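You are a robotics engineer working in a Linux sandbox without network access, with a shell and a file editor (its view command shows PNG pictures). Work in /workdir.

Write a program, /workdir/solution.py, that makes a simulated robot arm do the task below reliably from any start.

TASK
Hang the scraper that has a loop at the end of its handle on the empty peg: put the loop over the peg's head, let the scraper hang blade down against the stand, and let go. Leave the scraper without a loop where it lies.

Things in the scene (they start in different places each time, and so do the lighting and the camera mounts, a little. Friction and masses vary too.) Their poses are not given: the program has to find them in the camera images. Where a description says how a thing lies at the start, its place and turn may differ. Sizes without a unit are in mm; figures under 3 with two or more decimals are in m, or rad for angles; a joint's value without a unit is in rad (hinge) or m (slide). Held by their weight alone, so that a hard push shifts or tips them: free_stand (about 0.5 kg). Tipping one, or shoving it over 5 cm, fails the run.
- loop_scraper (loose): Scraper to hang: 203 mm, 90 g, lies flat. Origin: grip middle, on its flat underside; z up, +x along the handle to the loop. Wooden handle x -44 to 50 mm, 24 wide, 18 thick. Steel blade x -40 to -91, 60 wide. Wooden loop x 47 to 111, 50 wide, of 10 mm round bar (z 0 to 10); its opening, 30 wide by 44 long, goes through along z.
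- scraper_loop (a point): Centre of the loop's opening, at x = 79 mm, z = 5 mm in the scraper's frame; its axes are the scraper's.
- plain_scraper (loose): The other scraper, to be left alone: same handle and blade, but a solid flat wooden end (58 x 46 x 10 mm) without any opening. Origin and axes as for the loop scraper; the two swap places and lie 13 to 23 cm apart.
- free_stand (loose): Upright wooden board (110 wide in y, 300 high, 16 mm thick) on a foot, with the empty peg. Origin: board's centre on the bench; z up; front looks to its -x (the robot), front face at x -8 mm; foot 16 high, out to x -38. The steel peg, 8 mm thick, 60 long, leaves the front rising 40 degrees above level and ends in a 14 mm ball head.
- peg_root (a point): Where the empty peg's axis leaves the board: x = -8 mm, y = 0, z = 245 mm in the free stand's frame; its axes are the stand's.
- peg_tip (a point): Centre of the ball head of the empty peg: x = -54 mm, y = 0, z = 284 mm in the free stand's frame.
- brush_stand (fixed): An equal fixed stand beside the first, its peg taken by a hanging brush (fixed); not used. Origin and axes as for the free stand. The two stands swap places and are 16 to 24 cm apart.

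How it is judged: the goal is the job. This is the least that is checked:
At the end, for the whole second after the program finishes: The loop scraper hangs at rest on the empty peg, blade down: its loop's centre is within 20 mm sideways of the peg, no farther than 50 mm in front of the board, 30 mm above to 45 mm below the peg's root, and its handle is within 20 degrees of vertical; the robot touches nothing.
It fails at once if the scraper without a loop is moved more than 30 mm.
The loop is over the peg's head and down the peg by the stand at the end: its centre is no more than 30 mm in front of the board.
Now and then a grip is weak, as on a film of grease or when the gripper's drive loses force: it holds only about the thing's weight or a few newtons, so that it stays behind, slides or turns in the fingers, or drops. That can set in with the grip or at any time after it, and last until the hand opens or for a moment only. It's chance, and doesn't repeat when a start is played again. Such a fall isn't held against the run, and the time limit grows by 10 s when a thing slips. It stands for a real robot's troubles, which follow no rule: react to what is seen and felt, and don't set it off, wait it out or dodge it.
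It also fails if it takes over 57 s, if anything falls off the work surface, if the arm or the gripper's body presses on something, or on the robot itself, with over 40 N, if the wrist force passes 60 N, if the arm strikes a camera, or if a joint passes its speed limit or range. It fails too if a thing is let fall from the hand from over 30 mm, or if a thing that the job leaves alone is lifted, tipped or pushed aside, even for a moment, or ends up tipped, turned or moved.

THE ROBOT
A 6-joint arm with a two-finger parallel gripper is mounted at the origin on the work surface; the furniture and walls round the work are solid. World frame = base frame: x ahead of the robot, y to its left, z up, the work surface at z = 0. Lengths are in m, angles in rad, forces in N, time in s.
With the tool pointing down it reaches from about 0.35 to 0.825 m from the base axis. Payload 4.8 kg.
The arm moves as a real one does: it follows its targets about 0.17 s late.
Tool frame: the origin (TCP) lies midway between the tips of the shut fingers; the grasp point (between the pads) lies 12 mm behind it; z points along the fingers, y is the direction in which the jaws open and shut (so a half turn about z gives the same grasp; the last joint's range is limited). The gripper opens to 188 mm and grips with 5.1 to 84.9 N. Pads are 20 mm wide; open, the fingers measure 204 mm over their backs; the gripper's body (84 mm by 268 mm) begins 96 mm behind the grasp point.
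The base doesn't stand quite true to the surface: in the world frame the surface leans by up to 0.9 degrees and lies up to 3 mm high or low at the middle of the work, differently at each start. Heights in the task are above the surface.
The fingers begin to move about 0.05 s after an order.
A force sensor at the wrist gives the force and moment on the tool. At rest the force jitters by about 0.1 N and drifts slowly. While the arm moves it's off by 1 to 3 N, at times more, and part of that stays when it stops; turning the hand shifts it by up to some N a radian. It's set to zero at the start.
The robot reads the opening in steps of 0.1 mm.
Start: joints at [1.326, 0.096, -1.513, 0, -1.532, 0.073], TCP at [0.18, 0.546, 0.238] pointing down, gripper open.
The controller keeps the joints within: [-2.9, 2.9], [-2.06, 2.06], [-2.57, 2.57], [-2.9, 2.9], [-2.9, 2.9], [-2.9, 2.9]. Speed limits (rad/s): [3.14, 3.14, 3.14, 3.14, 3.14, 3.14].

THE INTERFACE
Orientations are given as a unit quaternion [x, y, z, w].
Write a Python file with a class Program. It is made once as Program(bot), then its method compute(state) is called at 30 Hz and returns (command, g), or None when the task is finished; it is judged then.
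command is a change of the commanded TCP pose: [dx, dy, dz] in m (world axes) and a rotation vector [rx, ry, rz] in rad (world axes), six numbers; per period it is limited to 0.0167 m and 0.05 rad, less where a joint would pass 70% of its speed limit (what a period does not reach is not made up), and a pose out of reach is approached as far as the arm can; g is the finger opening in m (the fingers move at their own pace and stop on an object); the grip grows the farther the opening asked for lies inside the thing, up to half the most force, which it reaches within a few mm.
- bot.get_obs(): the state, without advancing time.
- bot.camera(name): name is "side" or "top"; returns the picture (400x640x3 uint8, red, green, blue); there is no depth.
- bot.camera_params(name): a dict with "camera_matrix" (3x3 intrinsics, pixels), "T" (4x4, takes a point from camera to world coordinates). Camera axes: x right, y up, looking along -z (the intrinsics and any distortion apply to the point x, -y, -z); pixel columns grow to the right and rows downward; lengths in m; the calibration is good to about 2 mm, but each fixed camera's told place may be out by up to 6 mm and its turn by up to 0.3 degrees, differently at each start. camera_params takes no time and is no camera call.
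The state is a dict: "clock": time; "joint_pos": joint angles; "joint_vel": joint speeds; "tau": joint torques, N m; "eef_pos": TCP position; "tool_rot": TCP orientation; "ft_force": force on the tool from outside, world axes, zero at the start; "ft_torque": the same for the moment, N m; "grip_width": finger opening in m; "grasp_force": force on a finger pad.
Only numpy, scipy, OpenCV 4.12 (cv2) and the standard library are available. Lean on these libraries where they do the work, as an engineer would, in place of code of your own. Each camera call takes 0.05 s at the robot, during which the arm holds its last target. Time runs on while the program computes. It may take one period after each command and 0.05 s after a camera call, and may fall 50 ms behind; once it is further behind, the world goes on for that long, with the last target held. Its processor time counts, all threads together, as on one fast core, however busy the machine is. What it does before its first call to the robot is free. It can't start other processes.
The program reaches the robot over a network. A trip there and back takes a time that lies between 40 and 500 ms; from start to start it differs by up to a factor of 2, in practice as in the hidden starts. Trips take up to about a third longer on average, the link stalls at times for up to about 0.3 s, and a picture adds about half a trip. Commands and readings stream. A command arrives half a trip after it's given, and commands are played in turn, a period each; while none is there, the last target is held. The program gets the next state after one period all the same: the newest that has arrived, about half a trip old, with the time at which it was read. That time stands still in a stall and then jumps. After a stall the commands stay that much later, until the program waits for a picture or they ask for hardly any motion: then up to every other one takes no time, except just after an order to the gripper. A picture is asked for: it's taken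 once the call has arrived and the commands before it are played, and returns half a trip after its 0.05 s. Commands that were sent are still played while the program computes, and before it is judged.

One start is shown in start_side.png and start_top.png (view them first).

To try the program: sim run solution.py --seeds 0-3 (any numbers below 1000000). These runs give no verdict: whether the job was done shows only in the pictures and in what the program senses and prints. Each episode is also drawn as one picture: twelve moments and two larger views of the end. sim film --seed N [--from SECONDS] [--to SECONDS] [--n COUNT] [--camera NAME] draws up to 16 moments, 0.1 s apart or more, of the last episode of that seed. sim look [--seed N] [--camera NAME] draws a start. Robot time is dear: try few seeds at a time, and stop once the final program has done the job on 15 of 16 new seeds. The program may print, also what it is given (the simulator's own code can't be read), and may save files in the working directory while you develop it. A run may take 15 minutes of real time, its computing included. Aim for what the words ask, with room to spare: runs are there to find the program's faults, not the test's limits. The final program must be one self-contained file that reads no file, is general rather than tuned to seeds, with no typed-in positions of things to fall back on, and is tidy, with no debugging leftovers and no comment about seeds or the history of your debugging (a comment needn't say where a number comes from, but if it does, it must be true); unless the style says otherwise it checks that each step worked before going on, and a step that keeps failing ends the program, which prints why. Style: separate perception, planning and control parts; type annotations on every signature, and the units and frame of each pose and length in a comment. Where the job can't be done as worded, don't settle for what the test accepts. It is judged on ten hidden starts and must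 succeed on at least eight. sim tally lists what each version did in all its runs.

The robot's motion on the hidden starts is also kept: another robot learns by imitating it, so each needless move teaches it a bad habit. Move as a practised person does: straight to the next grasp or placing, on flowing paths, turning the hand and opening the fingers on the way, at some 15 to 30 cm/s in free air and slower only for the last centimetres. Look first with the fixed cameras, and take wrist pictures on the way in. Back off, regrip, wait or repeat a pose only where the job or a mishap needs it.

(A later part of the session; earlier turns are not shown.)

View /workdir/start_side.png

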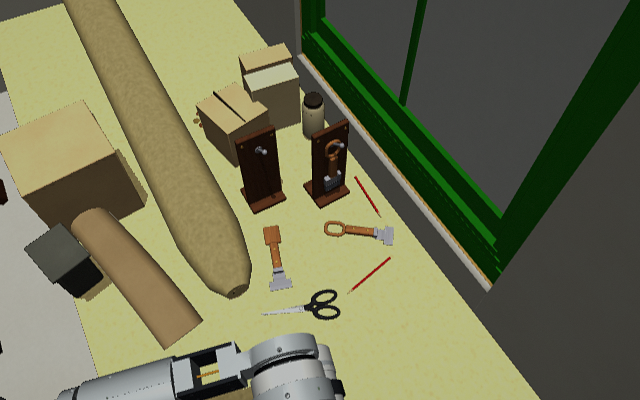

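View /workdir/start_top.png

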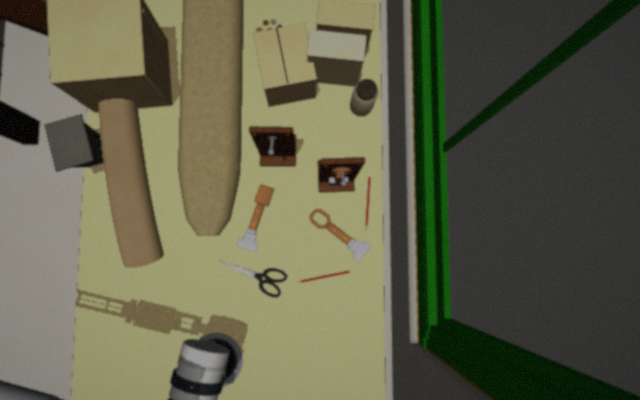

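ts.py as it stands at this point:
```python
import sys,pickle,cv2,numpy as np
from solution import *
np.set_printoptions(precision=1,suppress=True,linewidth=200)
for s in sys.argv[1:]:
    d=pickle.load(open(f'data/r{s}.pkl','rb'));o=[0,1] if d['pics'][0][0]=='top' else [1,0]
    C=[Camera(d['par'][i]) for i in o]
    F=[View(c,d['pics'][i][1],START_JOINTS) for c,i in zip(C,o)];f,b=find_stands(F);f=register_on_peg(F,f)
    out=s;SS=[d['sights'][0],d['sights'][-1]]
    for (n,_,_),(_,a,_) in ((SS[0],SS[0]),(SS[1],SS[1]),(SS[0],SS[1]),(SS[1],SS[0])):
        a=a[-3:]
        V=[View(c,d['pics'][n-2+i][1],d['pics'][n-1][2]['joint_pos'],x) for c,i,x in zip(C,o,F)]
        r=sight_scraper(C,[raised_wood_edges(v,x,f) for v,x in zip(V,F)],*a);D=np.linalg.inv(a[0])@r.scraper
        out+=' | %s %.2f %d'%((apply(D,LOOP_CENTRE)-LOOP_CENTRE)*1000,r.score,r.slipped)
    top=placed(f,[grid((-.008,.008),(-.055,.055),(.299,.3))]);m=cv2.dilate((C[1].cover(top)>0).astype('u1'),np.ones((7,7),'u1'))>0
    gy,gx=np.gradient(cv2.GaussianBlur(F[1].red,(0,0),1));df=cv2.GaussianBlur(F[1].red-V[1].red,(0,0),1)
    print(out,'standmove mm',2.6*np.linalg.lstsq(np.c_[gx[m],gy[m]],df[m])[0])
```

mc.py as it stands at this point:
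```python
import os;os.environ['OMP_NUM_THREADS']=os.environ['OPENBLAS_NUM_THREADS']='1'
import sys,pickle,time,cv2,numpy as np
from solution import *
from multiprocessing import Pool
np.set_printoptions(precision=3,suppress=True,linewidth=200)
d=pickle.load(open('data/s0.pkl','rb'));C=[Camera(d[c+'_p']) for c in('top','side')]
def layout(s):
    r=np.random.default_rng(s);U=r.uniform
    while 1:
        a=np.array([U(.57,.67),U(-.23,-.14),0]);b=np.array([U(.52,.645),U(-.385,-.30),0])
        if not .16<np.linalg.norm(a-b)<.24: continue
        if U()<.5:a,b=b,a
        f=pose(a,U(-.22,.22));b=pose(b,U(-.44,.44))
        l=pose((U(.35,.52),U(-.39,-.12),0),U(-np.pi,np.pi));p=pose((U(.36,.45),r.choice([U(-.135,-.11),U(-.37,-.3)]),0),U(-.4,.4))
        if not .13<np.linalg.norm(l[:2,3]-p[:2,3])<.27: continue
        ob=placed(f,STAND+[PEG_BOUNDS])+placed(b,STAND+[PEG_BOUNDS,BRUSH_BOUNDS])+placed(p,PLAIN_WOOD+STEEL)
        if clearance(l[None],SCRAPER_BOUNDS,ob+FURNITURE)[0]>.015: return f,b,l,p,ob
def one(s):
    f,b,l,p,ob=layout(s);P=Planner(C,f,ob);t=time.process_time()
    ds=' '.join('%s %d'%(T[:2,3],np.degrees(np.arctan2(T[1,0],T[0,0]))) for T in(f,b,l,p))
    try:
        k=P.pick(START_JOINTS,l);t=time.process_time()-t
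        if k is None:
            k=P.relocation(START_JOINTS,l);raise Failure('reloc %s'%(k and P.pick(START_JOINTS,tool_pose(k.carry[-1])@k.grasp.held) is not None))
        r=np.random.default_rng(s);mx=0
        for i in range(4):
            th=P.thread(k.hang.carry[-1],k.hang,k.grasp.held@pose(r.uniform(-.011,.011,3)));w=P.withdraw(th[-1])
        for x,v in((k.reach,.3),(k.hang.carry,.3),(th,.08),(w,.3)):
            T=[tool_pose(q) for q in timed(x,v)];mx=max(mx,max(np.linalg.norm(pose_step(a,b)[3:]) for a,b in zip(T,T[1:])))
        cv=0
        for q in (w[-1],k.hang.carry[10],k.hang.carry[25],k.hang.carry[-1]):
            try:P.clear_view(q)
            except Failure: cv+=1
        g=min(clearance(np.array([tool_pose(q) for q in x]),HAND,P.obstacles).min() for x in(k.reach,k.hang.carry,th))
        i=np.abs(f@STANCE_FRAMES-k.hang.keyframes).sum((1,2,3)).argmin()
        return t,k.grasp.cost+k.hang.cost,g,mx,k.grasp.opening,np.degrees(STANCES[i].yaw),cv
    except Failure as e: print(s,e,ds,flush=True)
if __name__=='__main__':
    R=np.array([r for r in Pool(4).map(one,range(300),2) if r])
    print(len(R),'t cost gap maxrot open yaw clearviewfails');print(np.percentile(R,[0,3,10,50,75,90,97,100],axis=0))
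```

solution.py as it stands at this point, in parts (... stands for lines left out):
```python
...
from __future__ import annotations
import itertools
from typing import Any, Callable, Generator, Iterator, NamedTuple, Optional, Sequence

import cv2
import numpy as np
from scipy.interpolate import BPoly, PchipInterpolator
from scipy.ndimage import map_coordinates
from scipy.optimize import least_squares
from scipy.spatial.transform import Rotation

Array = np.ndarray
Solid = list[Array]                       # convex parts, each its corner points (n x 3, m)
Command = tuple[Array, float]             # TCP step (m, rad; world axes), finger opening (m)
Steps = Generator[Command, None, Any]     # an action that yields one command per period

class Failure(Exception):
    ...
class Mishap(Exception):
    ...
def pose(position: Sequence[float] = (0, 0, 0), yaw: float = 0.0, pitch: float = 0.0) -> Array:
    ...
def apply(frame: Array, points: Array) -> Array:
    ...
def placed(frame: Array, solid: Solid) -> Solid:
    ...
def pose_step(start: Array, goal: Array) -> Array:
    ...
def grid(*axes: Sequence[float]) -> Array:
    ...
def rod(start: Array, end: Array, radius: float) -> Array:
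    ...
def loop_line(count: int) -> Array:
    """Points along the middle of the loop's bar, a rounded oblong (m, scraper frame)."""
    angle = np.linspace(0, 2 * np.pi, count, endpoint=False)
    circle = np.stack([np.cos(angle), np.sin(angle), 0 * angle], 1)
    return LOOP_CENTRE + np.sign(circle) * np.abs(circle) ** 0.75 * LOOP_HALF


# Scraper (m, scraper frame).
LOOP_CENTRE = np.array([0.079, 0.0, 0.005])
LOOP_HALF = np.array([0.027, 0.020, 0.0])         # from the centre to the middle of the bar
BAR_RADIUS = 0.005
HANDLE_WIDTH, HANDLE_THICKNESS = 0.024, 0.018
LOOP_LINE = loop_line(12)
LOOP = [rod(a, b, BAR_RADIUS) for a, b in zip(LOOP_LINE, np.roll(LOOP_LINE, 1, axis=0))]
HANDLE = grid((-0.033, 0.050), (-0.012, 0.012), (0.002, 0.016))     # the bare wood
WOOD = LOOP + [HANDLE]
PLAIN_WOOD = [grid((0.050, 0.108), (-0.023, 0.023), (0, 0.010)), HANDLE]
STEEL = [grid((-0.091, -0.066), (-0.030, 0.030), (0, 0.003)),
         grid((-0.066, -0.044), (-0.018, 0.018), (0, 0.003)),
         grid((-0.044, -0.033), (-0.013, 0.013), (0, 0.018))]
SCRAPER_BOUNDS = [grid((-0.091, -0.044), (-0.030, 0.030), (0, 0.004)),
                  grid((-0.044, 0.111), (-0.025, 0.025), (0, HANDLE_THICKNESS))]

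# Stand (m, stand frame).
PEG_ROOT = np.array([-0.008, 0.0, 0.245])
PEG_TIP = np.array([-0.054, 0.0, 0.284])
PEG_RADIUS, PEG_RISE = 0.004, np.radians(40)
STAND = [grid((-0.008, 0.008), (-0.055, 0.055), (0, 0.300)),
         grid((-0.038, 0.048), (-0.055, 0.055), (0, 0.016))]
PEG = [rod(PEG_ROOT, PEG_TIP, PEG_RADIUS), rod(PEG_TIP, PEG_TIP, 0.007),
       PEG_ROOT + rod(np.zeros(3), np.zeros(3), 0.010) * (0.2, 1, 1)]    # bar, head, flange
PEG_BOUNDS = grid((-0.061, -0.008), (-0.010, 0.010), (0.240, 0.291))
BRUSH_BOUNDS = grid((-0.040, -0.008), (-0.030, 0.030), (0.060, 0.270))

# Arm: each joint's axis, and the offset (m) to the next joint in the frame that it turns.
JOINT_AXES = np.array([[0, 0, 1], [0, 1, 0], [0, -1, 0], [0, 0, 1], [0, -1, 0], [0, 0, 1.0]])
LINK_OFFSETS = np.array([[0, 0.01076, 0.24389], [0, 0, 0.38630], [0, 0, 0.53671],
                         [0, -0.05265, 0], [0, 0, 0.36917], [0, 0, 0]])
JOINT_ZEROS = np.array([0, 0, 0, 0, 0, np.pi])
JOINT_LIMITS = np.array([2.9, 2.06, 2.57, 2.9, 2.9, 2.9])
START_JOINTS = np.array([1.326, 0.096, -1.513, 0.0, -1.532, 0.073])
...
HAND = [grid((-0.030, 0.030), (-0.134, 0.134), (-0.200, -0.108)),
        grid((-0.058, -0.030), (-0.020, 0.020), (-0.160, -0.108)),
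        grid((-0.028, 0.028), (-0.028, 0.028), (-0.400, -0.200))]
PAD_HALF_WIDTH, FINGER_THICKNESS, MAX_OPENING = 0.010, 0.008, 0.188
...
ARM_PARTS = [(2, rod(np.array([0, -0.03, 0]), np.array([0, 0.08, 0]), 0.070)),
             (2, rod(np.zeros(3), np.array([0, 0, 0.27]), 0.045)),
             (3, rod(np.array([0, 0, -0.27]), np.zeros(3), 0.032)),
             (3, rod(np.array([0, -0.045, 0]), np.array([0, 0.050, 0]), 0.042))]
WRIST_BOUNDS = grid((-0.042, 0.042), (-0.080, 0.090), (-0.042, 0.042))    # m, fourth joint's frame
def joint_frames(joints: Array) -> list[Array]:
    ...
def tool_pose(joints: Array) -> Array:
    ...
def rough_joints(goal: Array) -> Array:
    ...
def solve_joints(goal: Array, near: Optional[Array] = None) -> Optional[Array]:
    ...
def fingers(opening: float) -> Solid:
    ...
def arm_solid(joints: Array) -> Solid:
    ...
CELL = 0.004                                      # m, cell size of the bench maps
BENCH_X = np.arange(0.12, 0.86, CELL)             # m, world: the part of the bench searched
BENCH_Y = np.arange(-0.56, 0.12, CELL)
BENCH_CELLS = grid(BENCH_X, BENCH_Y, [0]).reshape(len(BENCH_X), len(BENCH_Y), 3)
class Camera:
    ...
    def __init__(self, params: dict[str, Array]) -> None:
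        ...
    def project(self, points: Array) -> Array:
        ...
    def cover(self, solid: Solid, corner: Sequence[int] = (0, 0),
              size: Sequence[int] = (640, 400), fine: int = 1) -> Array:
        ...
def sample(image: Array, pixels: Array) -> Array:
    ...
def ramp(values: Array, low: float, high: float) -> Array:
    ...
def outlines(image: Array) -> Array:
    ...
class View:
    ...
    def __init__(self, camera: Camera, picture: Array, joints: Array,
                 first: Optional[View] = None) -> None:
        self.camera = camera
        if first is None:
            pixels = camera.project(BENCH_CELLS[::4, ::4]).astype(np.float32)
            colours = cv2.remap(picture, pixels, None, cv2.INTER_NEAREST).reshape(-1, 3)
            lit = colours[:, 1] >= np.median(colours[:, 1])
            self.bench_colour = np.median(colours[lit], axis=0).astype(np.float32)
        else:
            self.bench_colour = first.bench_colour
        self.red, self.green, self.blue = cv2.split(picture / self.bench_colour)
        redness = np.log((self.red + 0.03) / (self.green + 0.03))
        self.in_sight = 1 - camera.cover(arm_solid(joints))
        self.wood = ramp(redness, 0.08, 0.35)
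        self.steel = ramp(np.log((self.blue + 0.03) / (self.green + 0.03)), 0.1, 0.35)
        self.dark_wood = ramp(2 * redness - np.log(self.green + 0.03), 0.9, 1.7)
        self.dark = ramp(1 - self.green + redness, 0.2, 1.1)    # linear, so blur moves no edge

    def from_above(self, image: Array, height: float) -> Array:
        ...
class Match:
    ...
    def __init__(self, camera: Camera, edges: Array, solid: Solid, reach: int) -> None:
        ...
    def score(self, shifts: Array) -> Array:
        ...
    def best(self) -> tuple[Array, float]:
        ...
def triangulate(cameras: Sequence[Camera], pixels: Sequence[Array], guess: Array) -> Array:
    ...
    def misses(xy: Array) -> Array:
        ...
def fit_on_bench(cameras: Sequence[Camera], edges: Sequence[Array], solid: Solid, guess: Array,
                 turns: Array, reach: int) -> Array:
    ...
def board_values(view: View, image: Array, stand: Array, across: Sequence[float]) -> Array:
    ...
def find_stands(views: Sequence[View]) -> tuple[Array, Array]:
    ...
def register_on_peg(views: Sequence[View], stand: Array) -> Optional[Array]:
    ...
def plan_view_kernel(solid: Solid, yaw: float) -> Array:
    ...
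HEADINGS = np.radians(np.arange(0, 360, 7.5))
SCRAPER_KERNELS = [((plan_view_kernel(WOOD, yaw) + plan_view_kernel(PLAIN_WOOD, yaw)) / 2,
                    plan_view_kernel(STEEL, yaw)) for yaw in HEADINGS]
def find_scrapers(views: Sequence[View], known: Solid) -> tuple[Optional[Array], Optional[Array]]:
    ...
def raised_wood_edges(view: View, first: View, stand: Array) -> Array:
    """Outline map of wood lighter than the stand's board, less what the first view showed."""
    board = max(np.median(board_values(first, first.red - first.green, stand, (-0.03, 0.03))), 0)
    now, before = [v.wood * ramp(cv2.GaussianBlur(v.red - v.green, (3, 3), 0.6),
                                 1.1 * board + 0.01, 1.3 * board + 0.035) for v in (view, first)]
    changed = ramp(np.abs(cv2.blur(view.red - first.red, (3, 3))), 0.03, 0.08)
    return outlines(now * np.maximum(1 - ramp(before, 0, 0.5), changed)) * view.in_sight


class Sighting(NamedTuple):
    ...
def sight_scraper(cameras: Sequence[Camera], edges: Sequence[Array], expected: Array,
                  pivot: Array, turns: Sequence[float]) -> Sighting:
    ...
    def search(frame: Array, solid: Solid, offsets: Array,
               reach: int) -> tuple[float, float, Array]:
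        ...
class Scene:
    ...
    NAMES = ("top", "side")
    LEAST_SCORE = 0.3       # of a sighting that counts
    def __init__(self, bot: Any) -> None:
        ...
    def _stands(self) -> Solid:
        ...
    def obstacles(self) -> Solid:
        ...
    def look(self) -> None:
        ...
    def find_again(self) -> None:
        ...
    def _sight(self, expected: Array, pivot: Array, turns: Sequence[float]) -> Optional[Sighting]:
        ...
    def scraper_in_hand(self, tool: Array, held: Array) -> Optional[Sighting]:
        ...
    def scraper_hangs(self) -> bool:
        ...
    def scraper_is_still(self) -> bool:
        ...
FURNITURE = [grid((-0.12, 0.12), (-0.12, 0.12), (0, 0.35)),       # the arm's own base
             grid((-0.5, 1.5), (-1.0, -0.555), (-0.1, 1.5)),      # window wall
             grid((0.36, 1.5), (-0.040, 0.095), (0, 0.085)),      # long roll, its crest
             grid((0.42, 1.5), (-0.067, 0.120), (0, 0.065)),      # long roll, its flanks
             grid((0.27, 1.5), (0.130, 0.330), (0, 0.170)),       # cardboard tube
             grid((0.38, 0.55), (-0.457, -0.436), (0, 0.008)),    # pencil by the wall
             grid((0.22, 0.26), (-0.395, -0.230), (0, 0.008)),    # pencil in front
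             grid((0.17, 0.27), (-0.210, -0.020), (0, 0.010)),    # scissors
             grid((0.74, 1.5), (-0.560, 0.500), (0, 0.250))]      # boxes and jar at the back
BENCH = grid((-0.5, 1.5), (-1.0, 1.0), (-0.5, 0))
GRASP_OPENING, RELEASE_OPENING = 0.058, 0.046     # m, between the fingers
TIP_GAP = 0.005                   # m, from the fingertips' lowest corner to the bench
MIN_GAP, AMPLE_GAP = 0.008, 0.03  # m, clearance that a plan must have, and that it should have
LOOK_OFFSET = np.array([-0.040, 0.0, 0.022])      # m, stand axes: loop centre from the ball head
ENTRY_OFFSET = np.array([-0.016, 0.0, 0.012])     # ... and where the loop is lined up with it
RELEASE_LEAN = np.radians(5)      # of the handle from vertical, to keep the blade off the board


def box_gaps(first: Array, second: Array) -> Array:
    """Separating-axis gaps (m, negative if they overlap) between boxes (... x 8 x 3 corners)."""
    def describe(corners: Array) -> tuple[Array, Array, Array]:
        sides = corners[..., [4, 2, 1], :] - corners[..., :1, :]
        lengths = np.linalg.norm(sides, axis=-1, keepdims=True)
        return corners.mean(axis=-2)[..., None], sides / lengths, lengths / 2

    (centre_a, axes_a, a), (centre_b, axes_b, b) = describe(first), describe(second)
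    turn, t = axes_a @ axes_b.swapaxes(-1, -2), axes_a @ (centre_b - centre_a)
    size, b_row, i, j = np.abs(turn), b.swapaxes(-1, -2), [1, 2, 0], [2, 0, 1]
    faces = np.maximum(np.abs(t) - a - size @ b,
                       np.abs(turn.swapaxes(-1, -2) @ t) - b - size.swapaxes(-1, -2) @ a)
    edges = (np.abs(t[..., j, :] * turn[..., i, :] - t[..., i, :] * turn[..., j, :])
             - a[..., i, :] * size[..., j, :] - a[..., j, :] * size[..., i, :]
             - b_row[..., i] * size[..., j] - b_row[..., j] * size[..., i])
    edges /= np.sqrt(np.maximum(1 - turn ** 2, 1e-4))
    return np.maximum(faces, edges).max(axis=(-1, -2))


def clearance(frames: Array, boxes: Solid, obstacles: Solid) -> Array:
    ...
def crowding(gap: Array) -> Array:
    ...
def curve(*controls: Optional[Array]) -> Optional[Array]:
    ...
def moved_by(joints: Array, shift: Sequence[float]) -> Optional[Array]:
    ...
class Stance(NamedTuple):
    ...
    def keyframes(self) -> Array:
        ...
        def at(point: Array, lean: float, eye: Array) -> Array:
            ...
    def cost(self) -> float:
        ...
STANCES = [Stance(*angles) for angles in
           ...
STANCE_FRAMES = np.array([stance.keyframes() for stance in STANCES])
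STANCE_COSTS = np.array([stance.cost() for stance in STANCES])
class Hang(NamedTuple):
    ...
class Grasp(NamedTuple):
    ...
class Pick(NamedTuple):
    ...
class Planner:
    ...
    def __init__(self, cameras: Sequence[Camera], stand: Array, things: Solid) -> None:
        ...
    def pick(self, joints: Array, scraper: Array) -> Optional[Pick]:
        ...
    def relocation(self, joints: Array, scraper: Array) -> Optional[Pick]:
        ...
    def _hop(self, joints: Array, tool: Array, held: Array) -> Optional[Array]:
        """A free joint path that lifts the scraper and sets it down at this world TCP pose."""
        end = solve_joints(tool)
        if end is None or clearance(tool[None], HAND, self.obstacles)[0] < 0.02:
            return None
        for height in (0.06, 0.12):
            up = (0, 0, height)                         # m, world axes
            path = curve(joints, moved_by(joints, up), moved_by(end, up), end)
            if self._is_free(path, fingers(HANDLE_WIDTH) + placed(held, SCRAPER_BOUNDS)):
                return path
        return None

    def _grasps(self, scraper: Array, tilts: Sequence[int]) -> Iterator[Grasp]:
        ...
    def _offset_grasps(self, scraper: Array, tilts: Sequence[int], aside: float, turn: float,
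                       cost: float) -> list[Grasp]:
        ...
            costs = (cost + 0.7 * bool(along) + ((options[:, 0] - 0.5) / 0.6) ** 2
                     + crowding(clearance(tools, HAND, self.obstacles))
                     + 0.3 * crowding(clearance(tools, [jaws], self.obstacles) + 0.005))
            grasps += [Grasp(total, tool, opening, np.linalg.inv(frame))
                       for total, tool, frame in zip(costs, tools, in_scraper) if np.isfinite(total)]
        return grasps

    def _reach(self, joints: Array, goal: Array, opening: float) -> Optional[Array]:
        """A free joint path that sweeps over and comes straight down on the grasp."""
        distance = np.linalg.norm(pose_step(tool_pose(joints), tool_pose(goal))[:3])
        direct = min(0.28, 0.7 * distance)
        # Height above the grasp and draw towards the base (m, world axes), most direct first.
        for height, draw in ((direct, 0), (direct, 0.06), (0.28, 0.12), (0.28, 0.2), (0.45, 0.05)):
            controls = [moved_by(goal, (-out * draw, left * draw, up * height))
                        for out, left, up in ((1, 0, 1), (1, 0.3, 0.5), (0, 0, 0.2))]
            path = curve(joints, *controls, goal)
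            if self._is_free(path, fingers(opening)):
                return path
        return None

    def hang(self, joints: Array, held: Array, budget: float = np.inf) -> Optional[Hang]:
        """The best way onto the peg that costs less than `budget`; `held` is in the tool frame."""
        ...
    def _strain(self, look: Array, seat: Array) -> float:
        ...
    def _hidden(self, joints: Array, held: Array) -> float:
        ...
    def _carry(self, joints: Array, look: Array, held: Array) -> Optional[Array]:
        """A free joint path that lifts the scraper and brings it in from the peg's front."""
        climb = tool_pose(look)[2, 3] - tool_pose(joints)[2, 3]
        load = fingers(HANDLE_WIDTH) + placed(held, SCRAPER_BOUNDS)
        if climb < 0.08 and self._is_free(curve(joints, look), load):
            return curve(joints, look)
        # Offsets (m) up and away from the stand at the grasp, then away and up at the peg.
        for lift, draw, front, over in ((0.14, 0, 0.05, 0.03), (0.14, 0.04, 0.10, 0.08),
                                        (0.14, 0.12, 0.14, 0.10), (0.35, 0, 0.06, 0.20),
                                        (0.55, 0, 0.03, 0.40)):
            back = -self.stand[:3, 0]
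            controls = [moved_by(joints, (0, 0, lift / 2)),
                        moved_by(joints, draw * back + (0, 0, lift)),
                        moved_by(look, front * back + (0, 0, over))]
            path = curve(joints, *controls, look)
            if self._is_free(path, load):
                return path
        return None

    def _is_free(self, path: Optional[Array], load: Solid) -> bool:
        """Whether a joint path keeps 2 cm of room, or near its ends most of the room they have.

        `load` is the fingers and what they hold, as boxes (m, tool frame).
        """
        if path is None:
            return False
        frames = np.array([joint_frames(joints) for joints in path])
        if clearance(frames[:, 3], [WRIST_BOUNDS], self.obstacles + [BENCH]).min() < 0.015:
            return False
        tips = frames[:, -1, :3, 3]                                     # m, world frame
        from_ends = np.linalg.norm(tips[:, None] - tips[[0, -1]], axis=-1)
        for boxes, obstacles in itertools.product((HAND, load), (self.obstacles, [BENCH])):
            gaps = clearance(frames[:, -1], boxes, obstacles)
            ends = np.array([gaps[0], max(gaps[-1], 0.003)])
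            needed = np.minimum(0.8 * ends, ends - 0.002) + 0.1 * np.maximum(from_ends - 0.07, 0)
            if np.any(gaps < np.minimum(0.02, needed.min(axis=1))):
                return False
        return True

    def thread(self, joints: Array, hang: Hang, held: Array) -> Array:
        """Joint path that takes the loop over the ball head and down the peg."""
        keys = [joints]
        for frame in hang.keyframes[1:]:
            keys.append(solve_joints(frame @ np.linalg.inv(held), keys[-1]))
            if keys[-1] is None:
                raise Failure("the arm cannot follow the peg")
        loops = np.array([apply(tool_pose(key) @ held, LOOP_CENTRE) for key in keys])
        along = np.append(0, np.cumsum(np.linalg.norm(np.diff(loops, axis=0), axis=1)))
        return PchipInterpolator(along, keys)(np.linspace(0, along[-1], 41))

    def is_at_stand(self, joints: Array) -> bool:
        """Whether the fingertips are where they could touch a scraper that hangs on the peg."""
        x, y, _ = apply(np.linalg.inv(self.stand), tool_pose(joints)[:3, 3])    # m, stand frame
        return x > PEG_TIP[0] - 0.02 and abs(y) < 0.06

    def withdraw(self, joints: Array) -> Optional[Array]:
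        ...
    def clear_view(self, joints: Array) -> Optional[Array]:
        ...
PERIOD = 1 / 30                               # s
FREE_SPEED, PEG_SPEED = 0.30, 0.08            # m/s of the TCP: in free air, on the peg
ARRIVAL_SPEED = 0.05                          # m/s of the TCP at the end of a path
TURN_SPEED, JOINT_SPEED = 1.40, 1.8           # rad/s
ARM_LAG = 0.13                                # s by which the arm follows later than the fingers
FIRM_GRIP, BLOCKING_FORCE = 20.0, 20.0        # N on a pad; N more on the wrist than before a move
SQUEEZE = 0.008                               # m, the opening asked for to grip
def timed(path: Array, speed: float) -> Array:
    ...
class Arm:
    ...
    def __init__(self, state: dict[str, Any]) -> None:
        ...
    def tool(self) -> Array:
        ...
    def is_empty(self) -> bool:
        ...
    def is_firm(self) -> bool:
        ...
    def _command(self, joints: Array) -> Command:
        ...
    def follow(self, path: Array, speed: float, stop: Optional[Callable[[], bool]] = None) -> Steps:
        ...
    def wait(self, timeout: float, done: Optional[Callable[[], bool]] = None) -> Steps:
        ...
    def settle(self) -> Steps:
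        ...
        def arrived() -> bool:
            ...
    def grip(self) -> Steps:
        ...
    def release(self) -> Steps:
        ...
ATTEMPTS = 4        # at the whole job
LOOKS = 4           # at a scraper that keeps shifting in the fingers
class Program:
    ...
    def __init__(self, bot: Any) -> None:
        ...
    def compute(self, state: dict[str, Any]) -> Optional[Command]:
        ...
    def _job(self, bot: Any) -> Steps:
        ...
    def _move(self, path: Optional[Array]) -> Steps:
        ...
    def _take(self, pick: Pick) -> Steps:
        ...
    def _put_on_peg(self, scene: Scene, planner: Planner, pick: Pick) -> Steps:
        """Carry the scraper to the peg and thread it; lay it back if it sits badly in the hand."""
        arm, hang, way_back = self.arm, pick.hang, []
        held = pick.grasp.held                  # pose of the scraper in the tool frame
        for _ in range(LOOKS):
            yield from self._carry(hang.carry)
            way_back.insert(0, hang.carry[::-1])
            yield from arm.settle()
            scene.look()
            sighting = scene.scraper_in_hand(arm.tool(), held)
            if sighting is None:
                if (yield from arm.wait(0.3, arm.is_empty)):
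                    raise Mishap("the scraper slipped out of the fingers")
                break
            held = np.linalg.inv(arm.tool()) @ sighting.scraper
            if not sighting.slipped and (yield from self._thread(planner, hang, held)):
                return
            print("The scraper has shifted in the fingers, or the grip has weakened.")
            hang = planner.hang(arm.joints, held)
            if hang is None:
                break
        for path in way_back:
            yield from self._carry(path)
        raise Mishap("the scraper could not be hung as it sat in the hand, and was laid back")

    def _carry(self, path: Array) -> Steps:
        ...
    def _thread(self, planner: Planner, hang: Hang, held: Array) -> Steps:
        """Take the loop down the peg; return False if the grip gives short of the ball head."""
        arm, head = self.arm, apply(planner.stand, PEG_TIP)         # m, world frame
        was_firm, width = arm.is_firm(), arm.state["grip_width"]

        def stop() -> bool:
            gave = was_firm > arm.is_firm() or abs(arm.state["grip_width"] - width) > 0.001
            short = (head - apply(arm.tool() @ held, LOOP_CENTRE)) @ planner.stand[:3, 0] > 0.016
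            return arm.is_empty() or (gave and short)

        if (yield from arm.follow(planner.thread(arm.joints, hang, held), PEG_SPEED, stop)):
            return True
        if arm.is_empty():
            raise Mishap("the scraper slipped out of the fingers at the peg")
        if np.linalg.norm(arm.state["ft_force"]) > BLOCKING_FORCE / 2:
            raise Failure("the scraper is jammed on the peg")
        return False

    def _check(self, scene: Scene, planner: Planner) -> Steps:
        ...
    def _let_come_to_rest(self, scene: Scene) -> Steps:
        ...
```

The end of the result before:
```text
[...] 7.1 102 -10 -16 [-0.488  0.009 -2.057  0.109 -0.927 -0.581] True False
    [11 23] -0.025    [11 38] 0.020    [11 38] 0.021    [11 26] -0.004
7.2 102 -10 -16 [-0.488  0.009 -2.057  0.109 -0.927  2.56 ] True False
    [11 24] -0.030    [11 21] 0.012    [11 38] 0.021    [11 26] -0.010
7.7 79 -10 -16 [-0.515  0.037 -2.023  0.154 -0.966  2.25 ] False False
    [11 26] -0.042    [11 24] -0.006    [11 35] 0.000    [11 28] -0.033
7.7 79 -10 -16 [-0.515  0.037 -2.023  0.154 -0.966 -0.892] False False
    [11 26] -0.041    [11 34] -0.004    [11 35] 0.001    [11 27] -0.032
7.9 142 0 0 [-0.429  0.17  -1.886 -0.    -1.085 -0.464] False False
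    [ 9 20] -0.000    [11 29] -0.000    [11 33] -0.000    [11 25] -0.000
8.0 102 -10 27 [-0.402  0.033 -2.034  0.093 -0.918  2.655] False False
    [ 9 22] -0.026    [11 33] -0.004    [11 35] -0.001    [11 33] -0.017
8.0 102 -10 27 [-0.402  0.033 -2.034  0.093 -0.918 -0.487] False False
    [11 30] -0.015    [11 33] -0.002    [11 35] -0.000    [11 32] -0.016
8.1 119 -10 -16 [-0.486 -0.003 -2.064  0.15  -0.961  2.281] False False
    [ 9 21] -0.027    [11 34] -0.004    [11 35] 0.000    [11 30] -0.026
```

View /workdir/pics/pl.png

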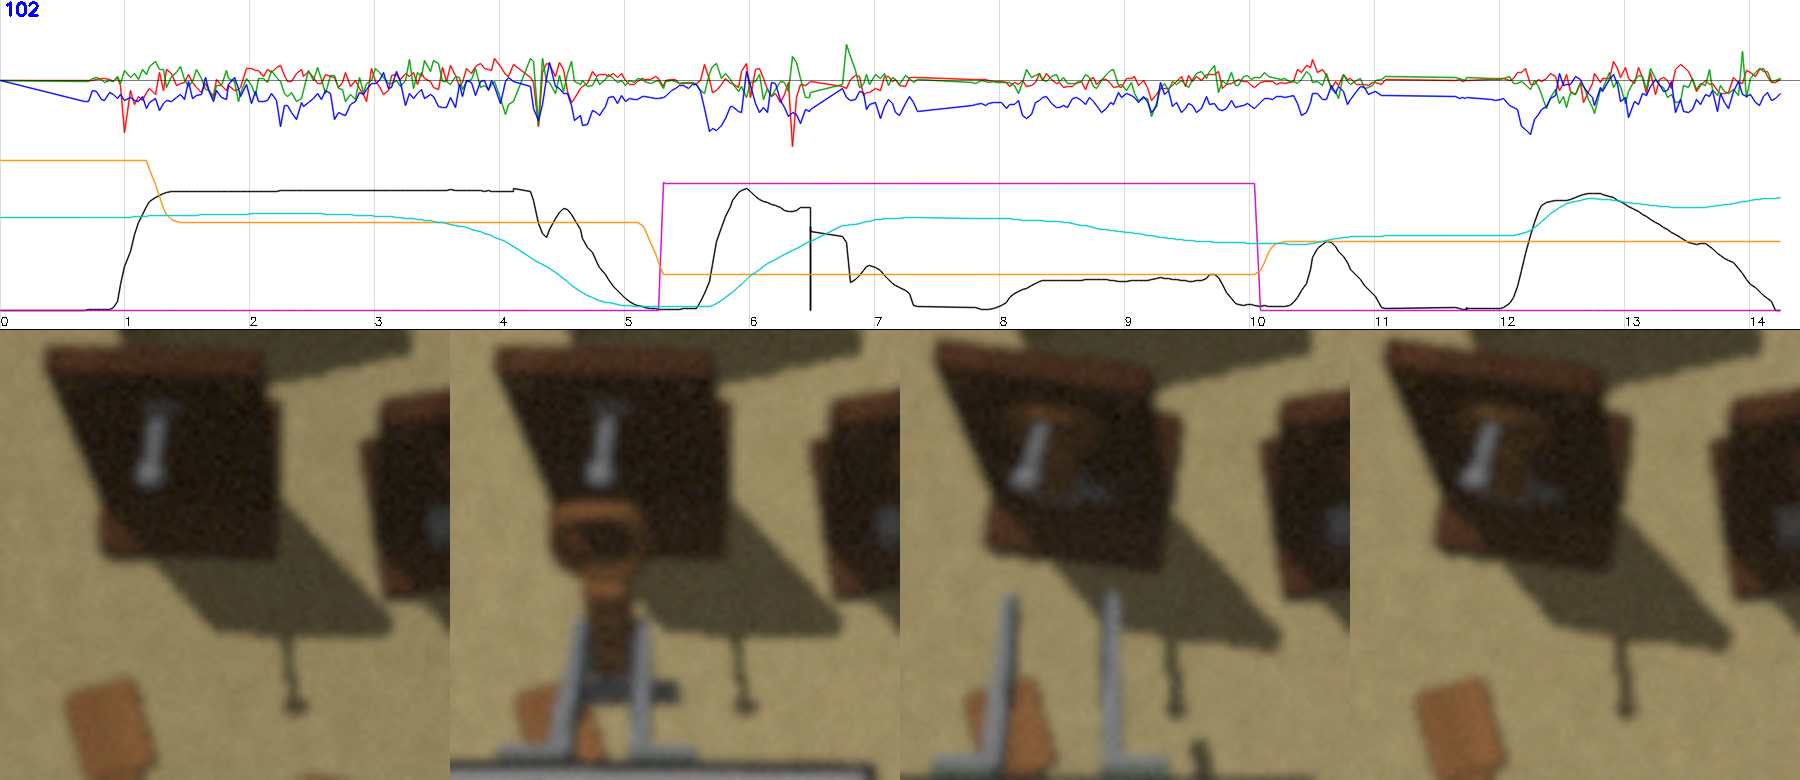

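```bash
cd /workdir; sim film --seed 102 --from 8.4 --to 10.8 --n 16 --camera top; sim film --seed 102 --from 8.4 --to 10.8 --n 16 --camera side; cat > crop.py <<'E'
import glob,os,cv2,numpy as np
f=sorted(glob.glob('pics/part*'),key=os.path.getmtime)[-2:];rows=[]
for n,(cx,cy) in zip(f,((.445,.32),(.40,.40))):
    im=cv2.imread(n);H,W=im.shape[0]//4,im.shape[1]//4
    t=[cv2.resize(im[i//4*H:,i%4*W:][int((cy-.13)*H):int((cy+.13)*H),int((cx-.067)*W):int((cx+.067)*W)],(240,350),interpolation=cv2.INTER_CUBIC) for i in range(16)]
    rows+=[np.hstack(t[:8]),np.hstack(t[8:])]
cv2.imwrite('pics/z.png',np.vstack(rows))
E
python3 crop.py
```

View /workdir/pics/z.png

```text
picture: /workdir/pics/part_2_102.png
picture: /workdir/pics/part_3_102.png
```

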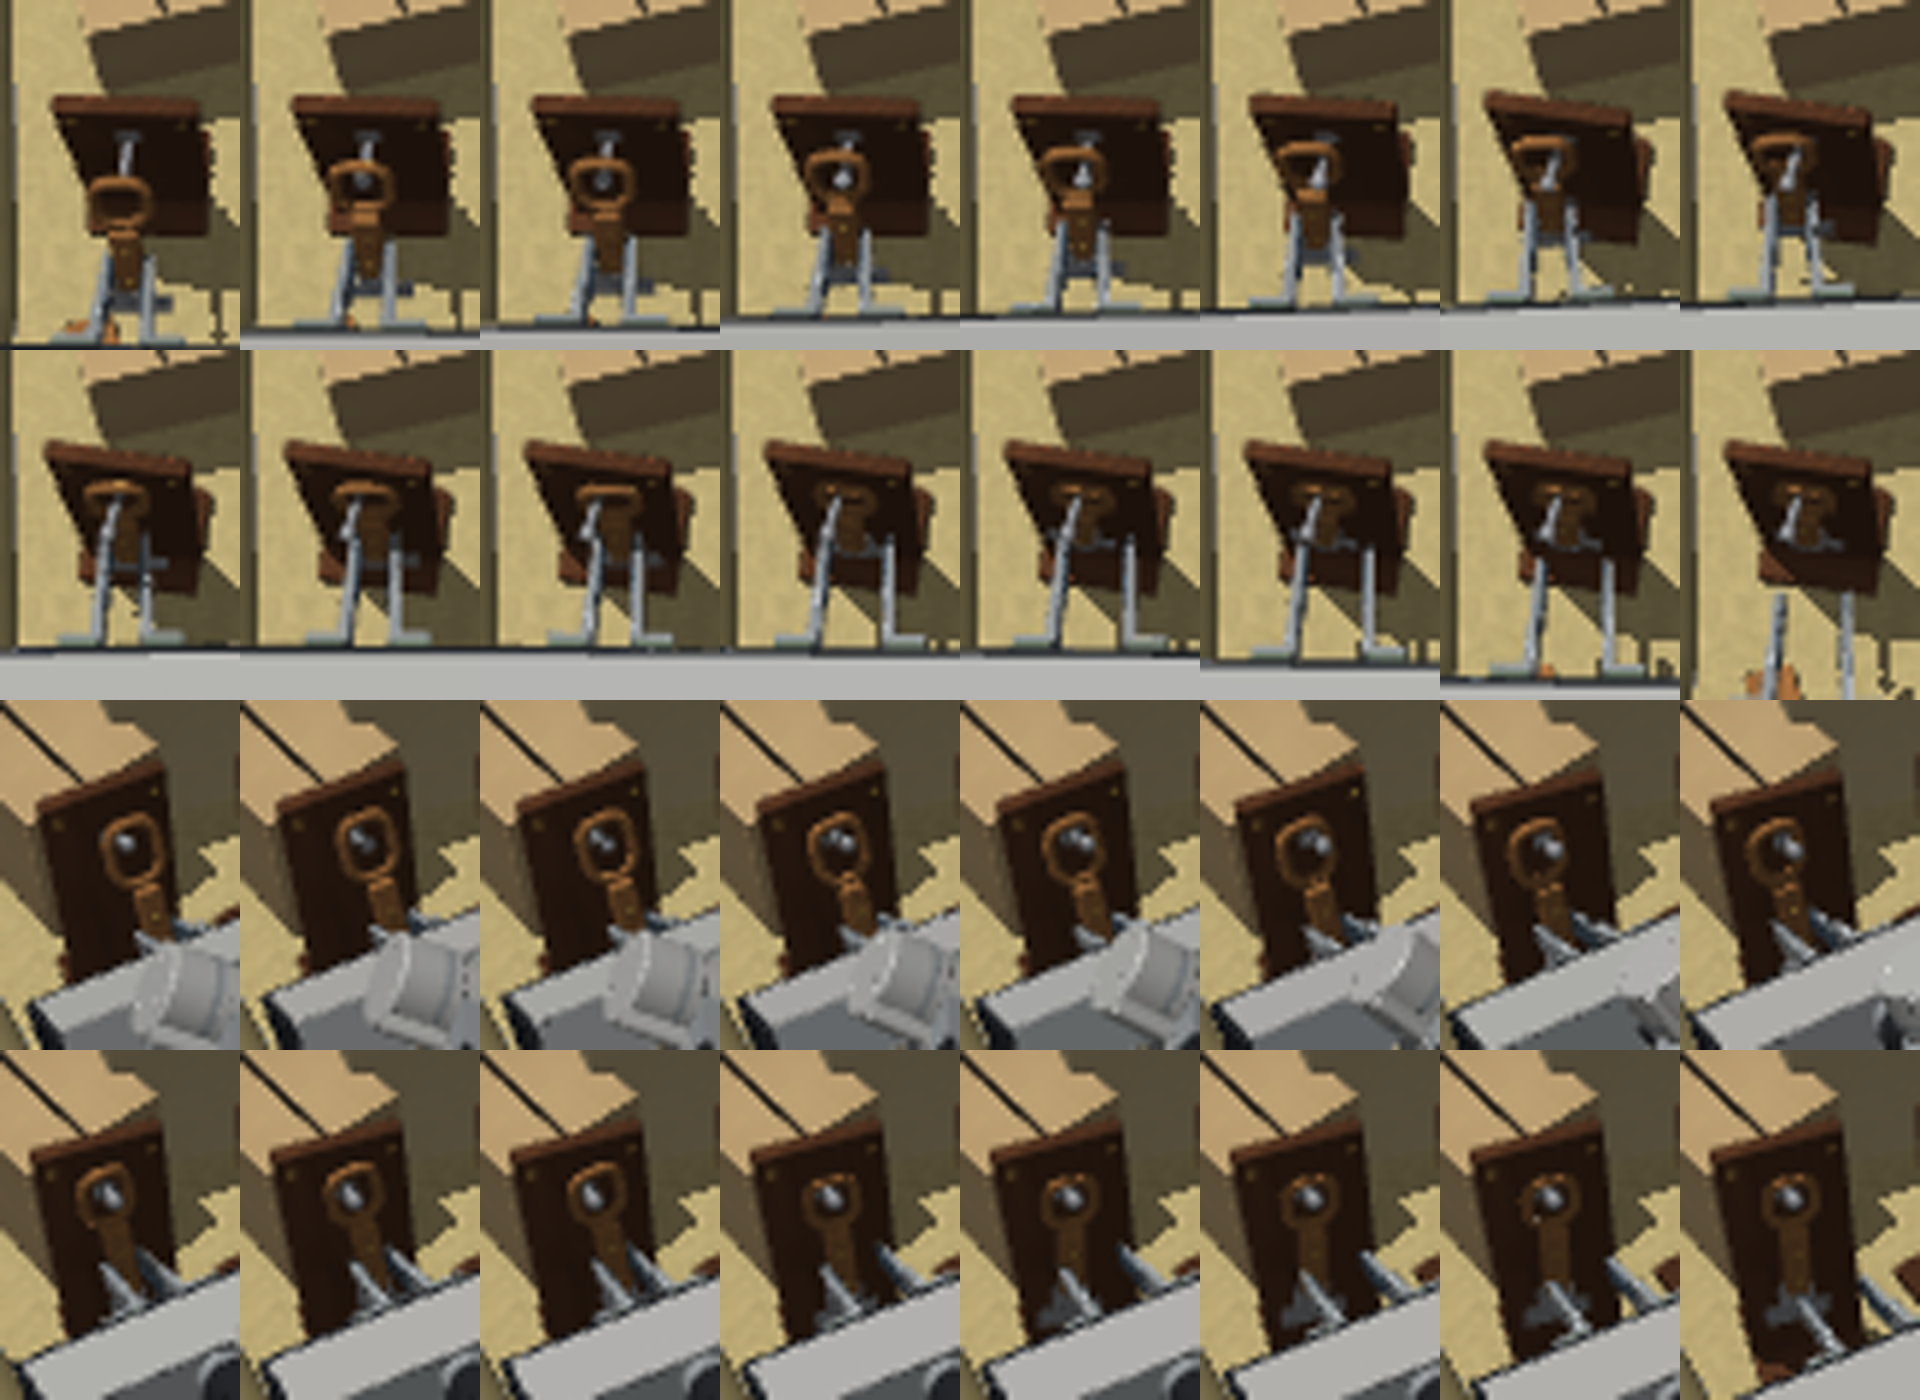

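```bash
cd /workdir; cat > dev.py <<'E'
import sys,pickle,numpy as np
from solution import *
np.set_printoptions(precision=1,suppress=True,linewidth=200)
for s in sys.argv[1:]:
    d=pickle.load(open(f'data/r{s}.pkl','rb'));o=[0,1] if d['pics'][0][0]=='top' else [1,0]
    C=[Camera(d['par'][i]) for i in o]
    F=[View(c,d['pics'][i][1],START_JOINTS) for c,i in zip(C,o)];f,b=find_stands(F);f=register_on_peg(F,f)
    n,a,r=[x for x in d['sights'] if len(x[1][-1])>1][-1];st=d['pics'][n-1][2];L=[l for l in d['log'] if l[0]['clock']>st['clock']-.1 and l[0]['grasp_force']>5]
    h=np.linalg.inv(tool_pose(st['joint_pos']))@r[0];fi=np.linalg.inv(f)
    A,B=[1000*(np.array([apply(fi@tool_pose(q)@h,LOOP_CENTRE) for q in Q])-PEG_ROOT) for Q in([l[1] for l in L],[l[0]['joint_pos'] for l in L])]
    V=[View(c,d['pics'][-2+i][1],d['pics'][-1][2]['joint_pos'],x) for c,i,x in zip(C,o,F)]
    mv=[]
    for y in(-.05,.05):
      m=cv2.dilate((C[1].cover(placed(f,[grid((-.008,.008),(y-.01,y+.01),(.28,.3))]))>0).astype('u1'),np.ones((7,7),'u1'))>0
      gy,gx=np.gradient(cv2.GaussianBlur(F[1].red+V[1].red,(0,0),1.5)/2);df=cv2.GaussianBlur(F[1].red-V[1].red,(0,0),1.5);mv.append(2.6*np.linalg.norm(np.linalg.lstsq(np.c_[gx[m],gy[m]],df[m])[0]))
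    G=np.array([l[0]['grasp_force'] for l in d['log']]);k=np.where(G>30)[0]
    print(s,'sideways mm: commanded %.1f actual %.1f'%(np.abs(A[A[:,0]>-55,1]).max(),np.abs(B[B[:,0]>-55,1]).max()),'end',B[-1],'stand corners moved',np.array(mv),'weak ticks',(G[k[0]:k[-1]]<30).sum())
E
python3 dev.py 102 0 1 2 4 5 6 10 15
cat > ed10.py <<'E'
exec(open('edh.py').read())
between("    def thread(","    def is_at_stand",'''    def thread(self, joints: Array, hang: Hang, held: Array) -> Optional[Array]:
        """Joint path that takes the loop over the ball head and straight down the peg."""
        keys = np.array([tool_pose(joints) @ held, *hang.keyframes[1:]])    # world scraper poses
        loops = np.array([apply(key, LOOP_CENTRE) for key in keys])         # m, world frame
        along = np.append(0, np.cumsum(np.linalg.norm(np.diff(loops, axis=0), axis=1)))
        stations = np.linspace(0, along[-1], 21)
        turns = Slerp(along, Rotation.from_matrix(keys[:, :3, :3]))(stations).as_matrix()
        path = [joints]
        for centre, turn in zip(PchipInterpolator(along, loops)(stations)[1:], turns[1:]):
            frame = pose(centre)
            frame[:3, :3] = turn
            path.append(solve_joints(frame @ np.linalg.inv(held @ pose(LOOP_CENTRE)), path[-1]))
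            if path[-1] is None:
                return None
        return np.array(path)

''')
rep("import Rotation","import Rotation, Slerp")
rep('''        if (yield from arm.follow(planner.thread(arm.joints, hang, held), PEG_SPEED, stop)):''','''        path = planner.thread(arm.joints, hang, held)
        if path is None:
            return False
        if (yield from arm.follow(path, PEG_SPEED, stop)):''')
rep('''"""Take the loop down the peg; return False if the grip gives short of the ball head."""''','''"""Take the loop down the peg.

        Returns False, short of the ball head, if the grip gives or the arm cannot follow the peg.
        """''')
rep("The scraper has shifted in the fingers, or the grip has weakened.","The scraper is not held as planned; lining it up afresh.")
rep("    edges /= np.sqrt(np.maximum(1 - turn ** 2, 1e-4))\n","    sines = np.sqrt(np.maximum(1 - turn ** 2, 1e-8))\n    edges = np.where(sines > 0.01, edges / sines, -np.inf)      # parallel edges give no axis\n")
rep("PEG_BOUNDS = grid((-0.061, -0.008), (-0.010, 0.010), (0.240, 0.291))","PEG_BOUNDS = apply(pose(PEG_ROOT, pitch=PEG_RISE),\n                   grid((-0.068, 0), (-0.008, 0.008), (-0.008, 0.008)))")
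rep('''        self.wood = ramp(redness, 0.08, 0.35)
''','''        self.wood = ramp(redness, 0.08, 0.35)
        self.reddish = ramp(redness, 0.06, 0.22)                # also wood in dull light
''')
rep('''    now, before = [v.wood * ramp(cv2.GaussianBlur(v.red - v.green, (3, 3), 0.6),
                                 1.1 * board + 0.01, 1.3 * board + 0.035) for v in (view, first)]''','''    now, before = [v.reddish * ramp(cv2.GaussianBlur(v.red - v.green, (3, 3), 0.6),
                                    1.1 * board + 0.01, 1.3 * board + 0.035) for v in (view, first)]''')
rep('''

def box_gaps(''','''
# Ways up from a grasp, the most direct first: control points as TCP offsets (m, world axes).
# The later ones draw back towards the base, to get the gripper's body out from under a peg.
EXITS = np.array([[(0, 0, 0.06), (0, 0, 0.14)],
                  [(0, 0, 0.06), (-0.06, 0.02, 0.14)],
                  [(0, 0, 0.06), (-0.12, 0.04, 0.14)],
                  [(0, 0, 0.05), (-0.20, 0.05, 0.12)],
                  [(-0.01, 0, 0.03), (-0.16, 0, 0.06)],
                  [(-0.01, 0, 0.04), (-0.18, -0.08, 0.08)],
                  [(-0.01, 0, 0.04), (-0.14, 0.14, 0.08)],
                  [(0, 0, 0.20), (-0.04, 0, 0.45)]])


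def box_gaps(''')
between("    def _reach(","    def hang(",'''    def _reach(self, joints: Array, goal: Array, opening: float) -> Optional[Array]:
        """A free joint path that sweeps over and comes down on the grasp."""
        for low, high in EXITS:
            above = (high[0], 0, max(high[2], 0.28))
            path = curve(joints, *[moved_by(goal, offset) for offset in (above, high, low)], goal)
            if self._is_free(path, fingers(opening)):
                return path
        return None

''')
between("        # Offsets (m) up and away","    def _is_free",'''        exits = [[moved_by(joints, offset) for offset in way] for way in EXITS]
        entries = [moved_by(look, self.stand[:3, :3] @ offset) for offset in        # m, stand axes
                   ((-0.05, 0, 0.03), (-0.10, 0, 0.08), (-0.14, 0, 0), (-0.06, 0, 0.25))]
        for out, back_in in sorted(np.ndindex(len(exits), len(entries)), key=sum):
            path = curve(joints, *exits[out], entries[back_in], look)
            if self._is_free(path, load):
                return path
        return None

''')
between("        for height in (0.06, 0.12):","            if self._is_free(path, fingers(HANDLE_WIDTH) +",'''        for low, high in 0.6 * EXITS:
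            path = curve(joints, moved_by(joints, low), moved_by(joints, high),
                         moved_by(end, (0, 0, 0.08)), end)
''')
open('solution.py','w').write(s)
t=open('mc.py').read()
t=t.replace("U(.35,.52),U(-.39","U(float(os.environ.get('X0',.35)),.53),U(-.39").replace("h=k.grasp","h=k.grasp").replace(";w=P.withdraw(th[-1])","\n            if th is None: raise Failure('thread')\n            w=P.withdraw(th[-1])\n            if w is None: raise Failure('withdraw')")
t=t.replace("            try:P.clear_view(q)\n            except Failure: cv+=1","            cv+=P.clear_view(q) is None")
t=t.replace("def layout(s):\n","""def layout(s):
    if s==0:
        r=np.radians;f,b,l,p=pose((.538,-.351,0),r(2)),pose((.657,-.222,0),r(-12)),pose((.473,-.243,0),r(47)),pose((.395,-.139,0),r(15))
        return f,b,l,p,placed(f,STAND+[PEG_BOUNDS])+placed(b,STAND+[PEG_BOUNDS,BRUSH_BOUNDS])+placed(p,PLAIN_WOOD+STEEL)
""").replace("print(s,e,ds,","print(s,e,ds,'%.1f'%(time.process_time()-t),")
open('mc.py','w').write(t)
E
python3 ed10.py; python3 ts.py 102 0 1 4 15 2 6 10 5 | cut -d'|' -f1-3; X0=.44 python3 mc.py
```

```text
102 sideways mm: commanded 19.1 actual 18.6 end [-11.2  -2.1   0.9] stand corners moved [2.9 4. ] weak ticks 0
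0 sideways mm: commanded 20.0 actual 14.8 end [-12.4  -2.8   1.8] stand corners moved [4.7 0.6] weak ticks 0
1 sideways mm: commanded 6.2 actual 4.4 end [-14.9  -0.6   0.2] stand corners moved [0.7 1.6] weak ticks 0
2 sideways mm: commanded 31.5 actual 25.2 end [-16.7  -1.    3.3] stand corners moved [4.8 2.6] weak ticks 0
4 sideways mm: commanded 1.4 actual 2.0 end [-12.3  -1.4   0.9] stand corners moved [0.7 0.4] weak ticks 0
5 sideways mm: commanded 6.5 actual 6.7 end [-10.9   1.3  -2.5] stand corners moved [1.  0.2] weak ticks 0
6 sideways mm: commanded 11.7 actual 11.7 end [-10.2  -2.8   1. ] stand corners moved [0.4 1.4] weak ticks 0
10 sideways mm: commanded 6.8 actual 8.4 end [-14.7  -0.4   3.1] stand corners moved [1.  2.7] weak ticks 0
15 sideways mm: commanded 10.9 actual 11.8 end [-22.3  -0.4  11.9] stand corners moved [1.6 2.9] weak ticks 0
102 | [-2. -2. -6.] 0.80 0 | [-2.5 -7.5 -9.5] 0.52 0 
0 | [-4.5  2.5 -2.5] 0.84 0 | [-4.5  2.  -3.5] 0.80 0 
1 | [-2.5  3.   2.5] 0.83 0 | [-9.5 -3.5 -8. ] 0.70 0 
4 | [-8.  -0.5  7.5] 0.82 0 | [-11.   -1.5  -9.5] 0.77 0 
15 | [-2.5 11.5 -1.5] 0.83 0 | [ -8.5  -7.  -10.5] 0.71 0 
2 | [-2.   3.5 -6. ] 0.89 0 | [ -4.5   4.5 -11.5] 0.75 0 
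6 | [-0.  0.  0.] 0.86 0 | [-3.5 -4.5 -7. ] 0.80 0 
10 | [-5.   6.5 -1.5] 0.65 0 | [-6.  2. -9.] 0.70 0 
5 | [ 1.5 -2.   1. ] 0.84 0 | [ -9.5  -0.5 -12. ] 0.61 0 
25 reloc None [ 0.641 -0.18 ] 5 [ 0.573 -0.335] 9 [ 0.514 -0.189] -115 [ 0.371 -0.124] 18 1.9
31 reloc True [ 0.656 -0.17 ] 5 [ 0.544 -0.322] -3 [ 0.501 -0.129] 172 [ 0.442 -0.319] -10 3.3
147 reloc False [ 0.649 -0.174] -6 [ 0.521 -0.342] -22 [ 0.459 -0.227] 42 [ 0.365 -0.112] -6 18.0
215 reloc None [ 0.574 -0.377] 0 [ 0.668 -0.201] 3 [ 0.522 -0.237] 55 [ 0.438 -0.128] 16 24.4
218 reloc False [ 0.644 -0.195] 9 [ 0.531 -0.331] 14 [ 0.465 -0.178] 40 [ 0.379 -0.353] -8 30.3
289 reloc None [ 0.571 -0.382] 2 [ 0.611 -0.184] 9 [ 0.525 -0.201] -81 [ 0.385 -0.316] -6 33.3
294 t cost gap maxrot open yaw clearviewfails
[[  0.029   0.148   0.002   0.046   0.058 -40.      0.   ]
 [  0.038   0.553   0.01    0.046   0.058 -20.      0.   ]
 [  0.067   0.678   0.017   0.046   0.058 -10.      0.   ]
 [  0.239   2.158   0.023   0.047   0.058   0.      0.   ]
 [  0.415   5.056   0.028   0.047   0.065  10.      0.   ]
 [  0.566   7.442   0.03    0.048   0.105  10.      0.   ]
 [  0.816  10.674   0.031   0.048   0.145  20.      1.   ]
 [  3.155  20.778   0.034   0.049   0.185  30.      1.   ]]
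```

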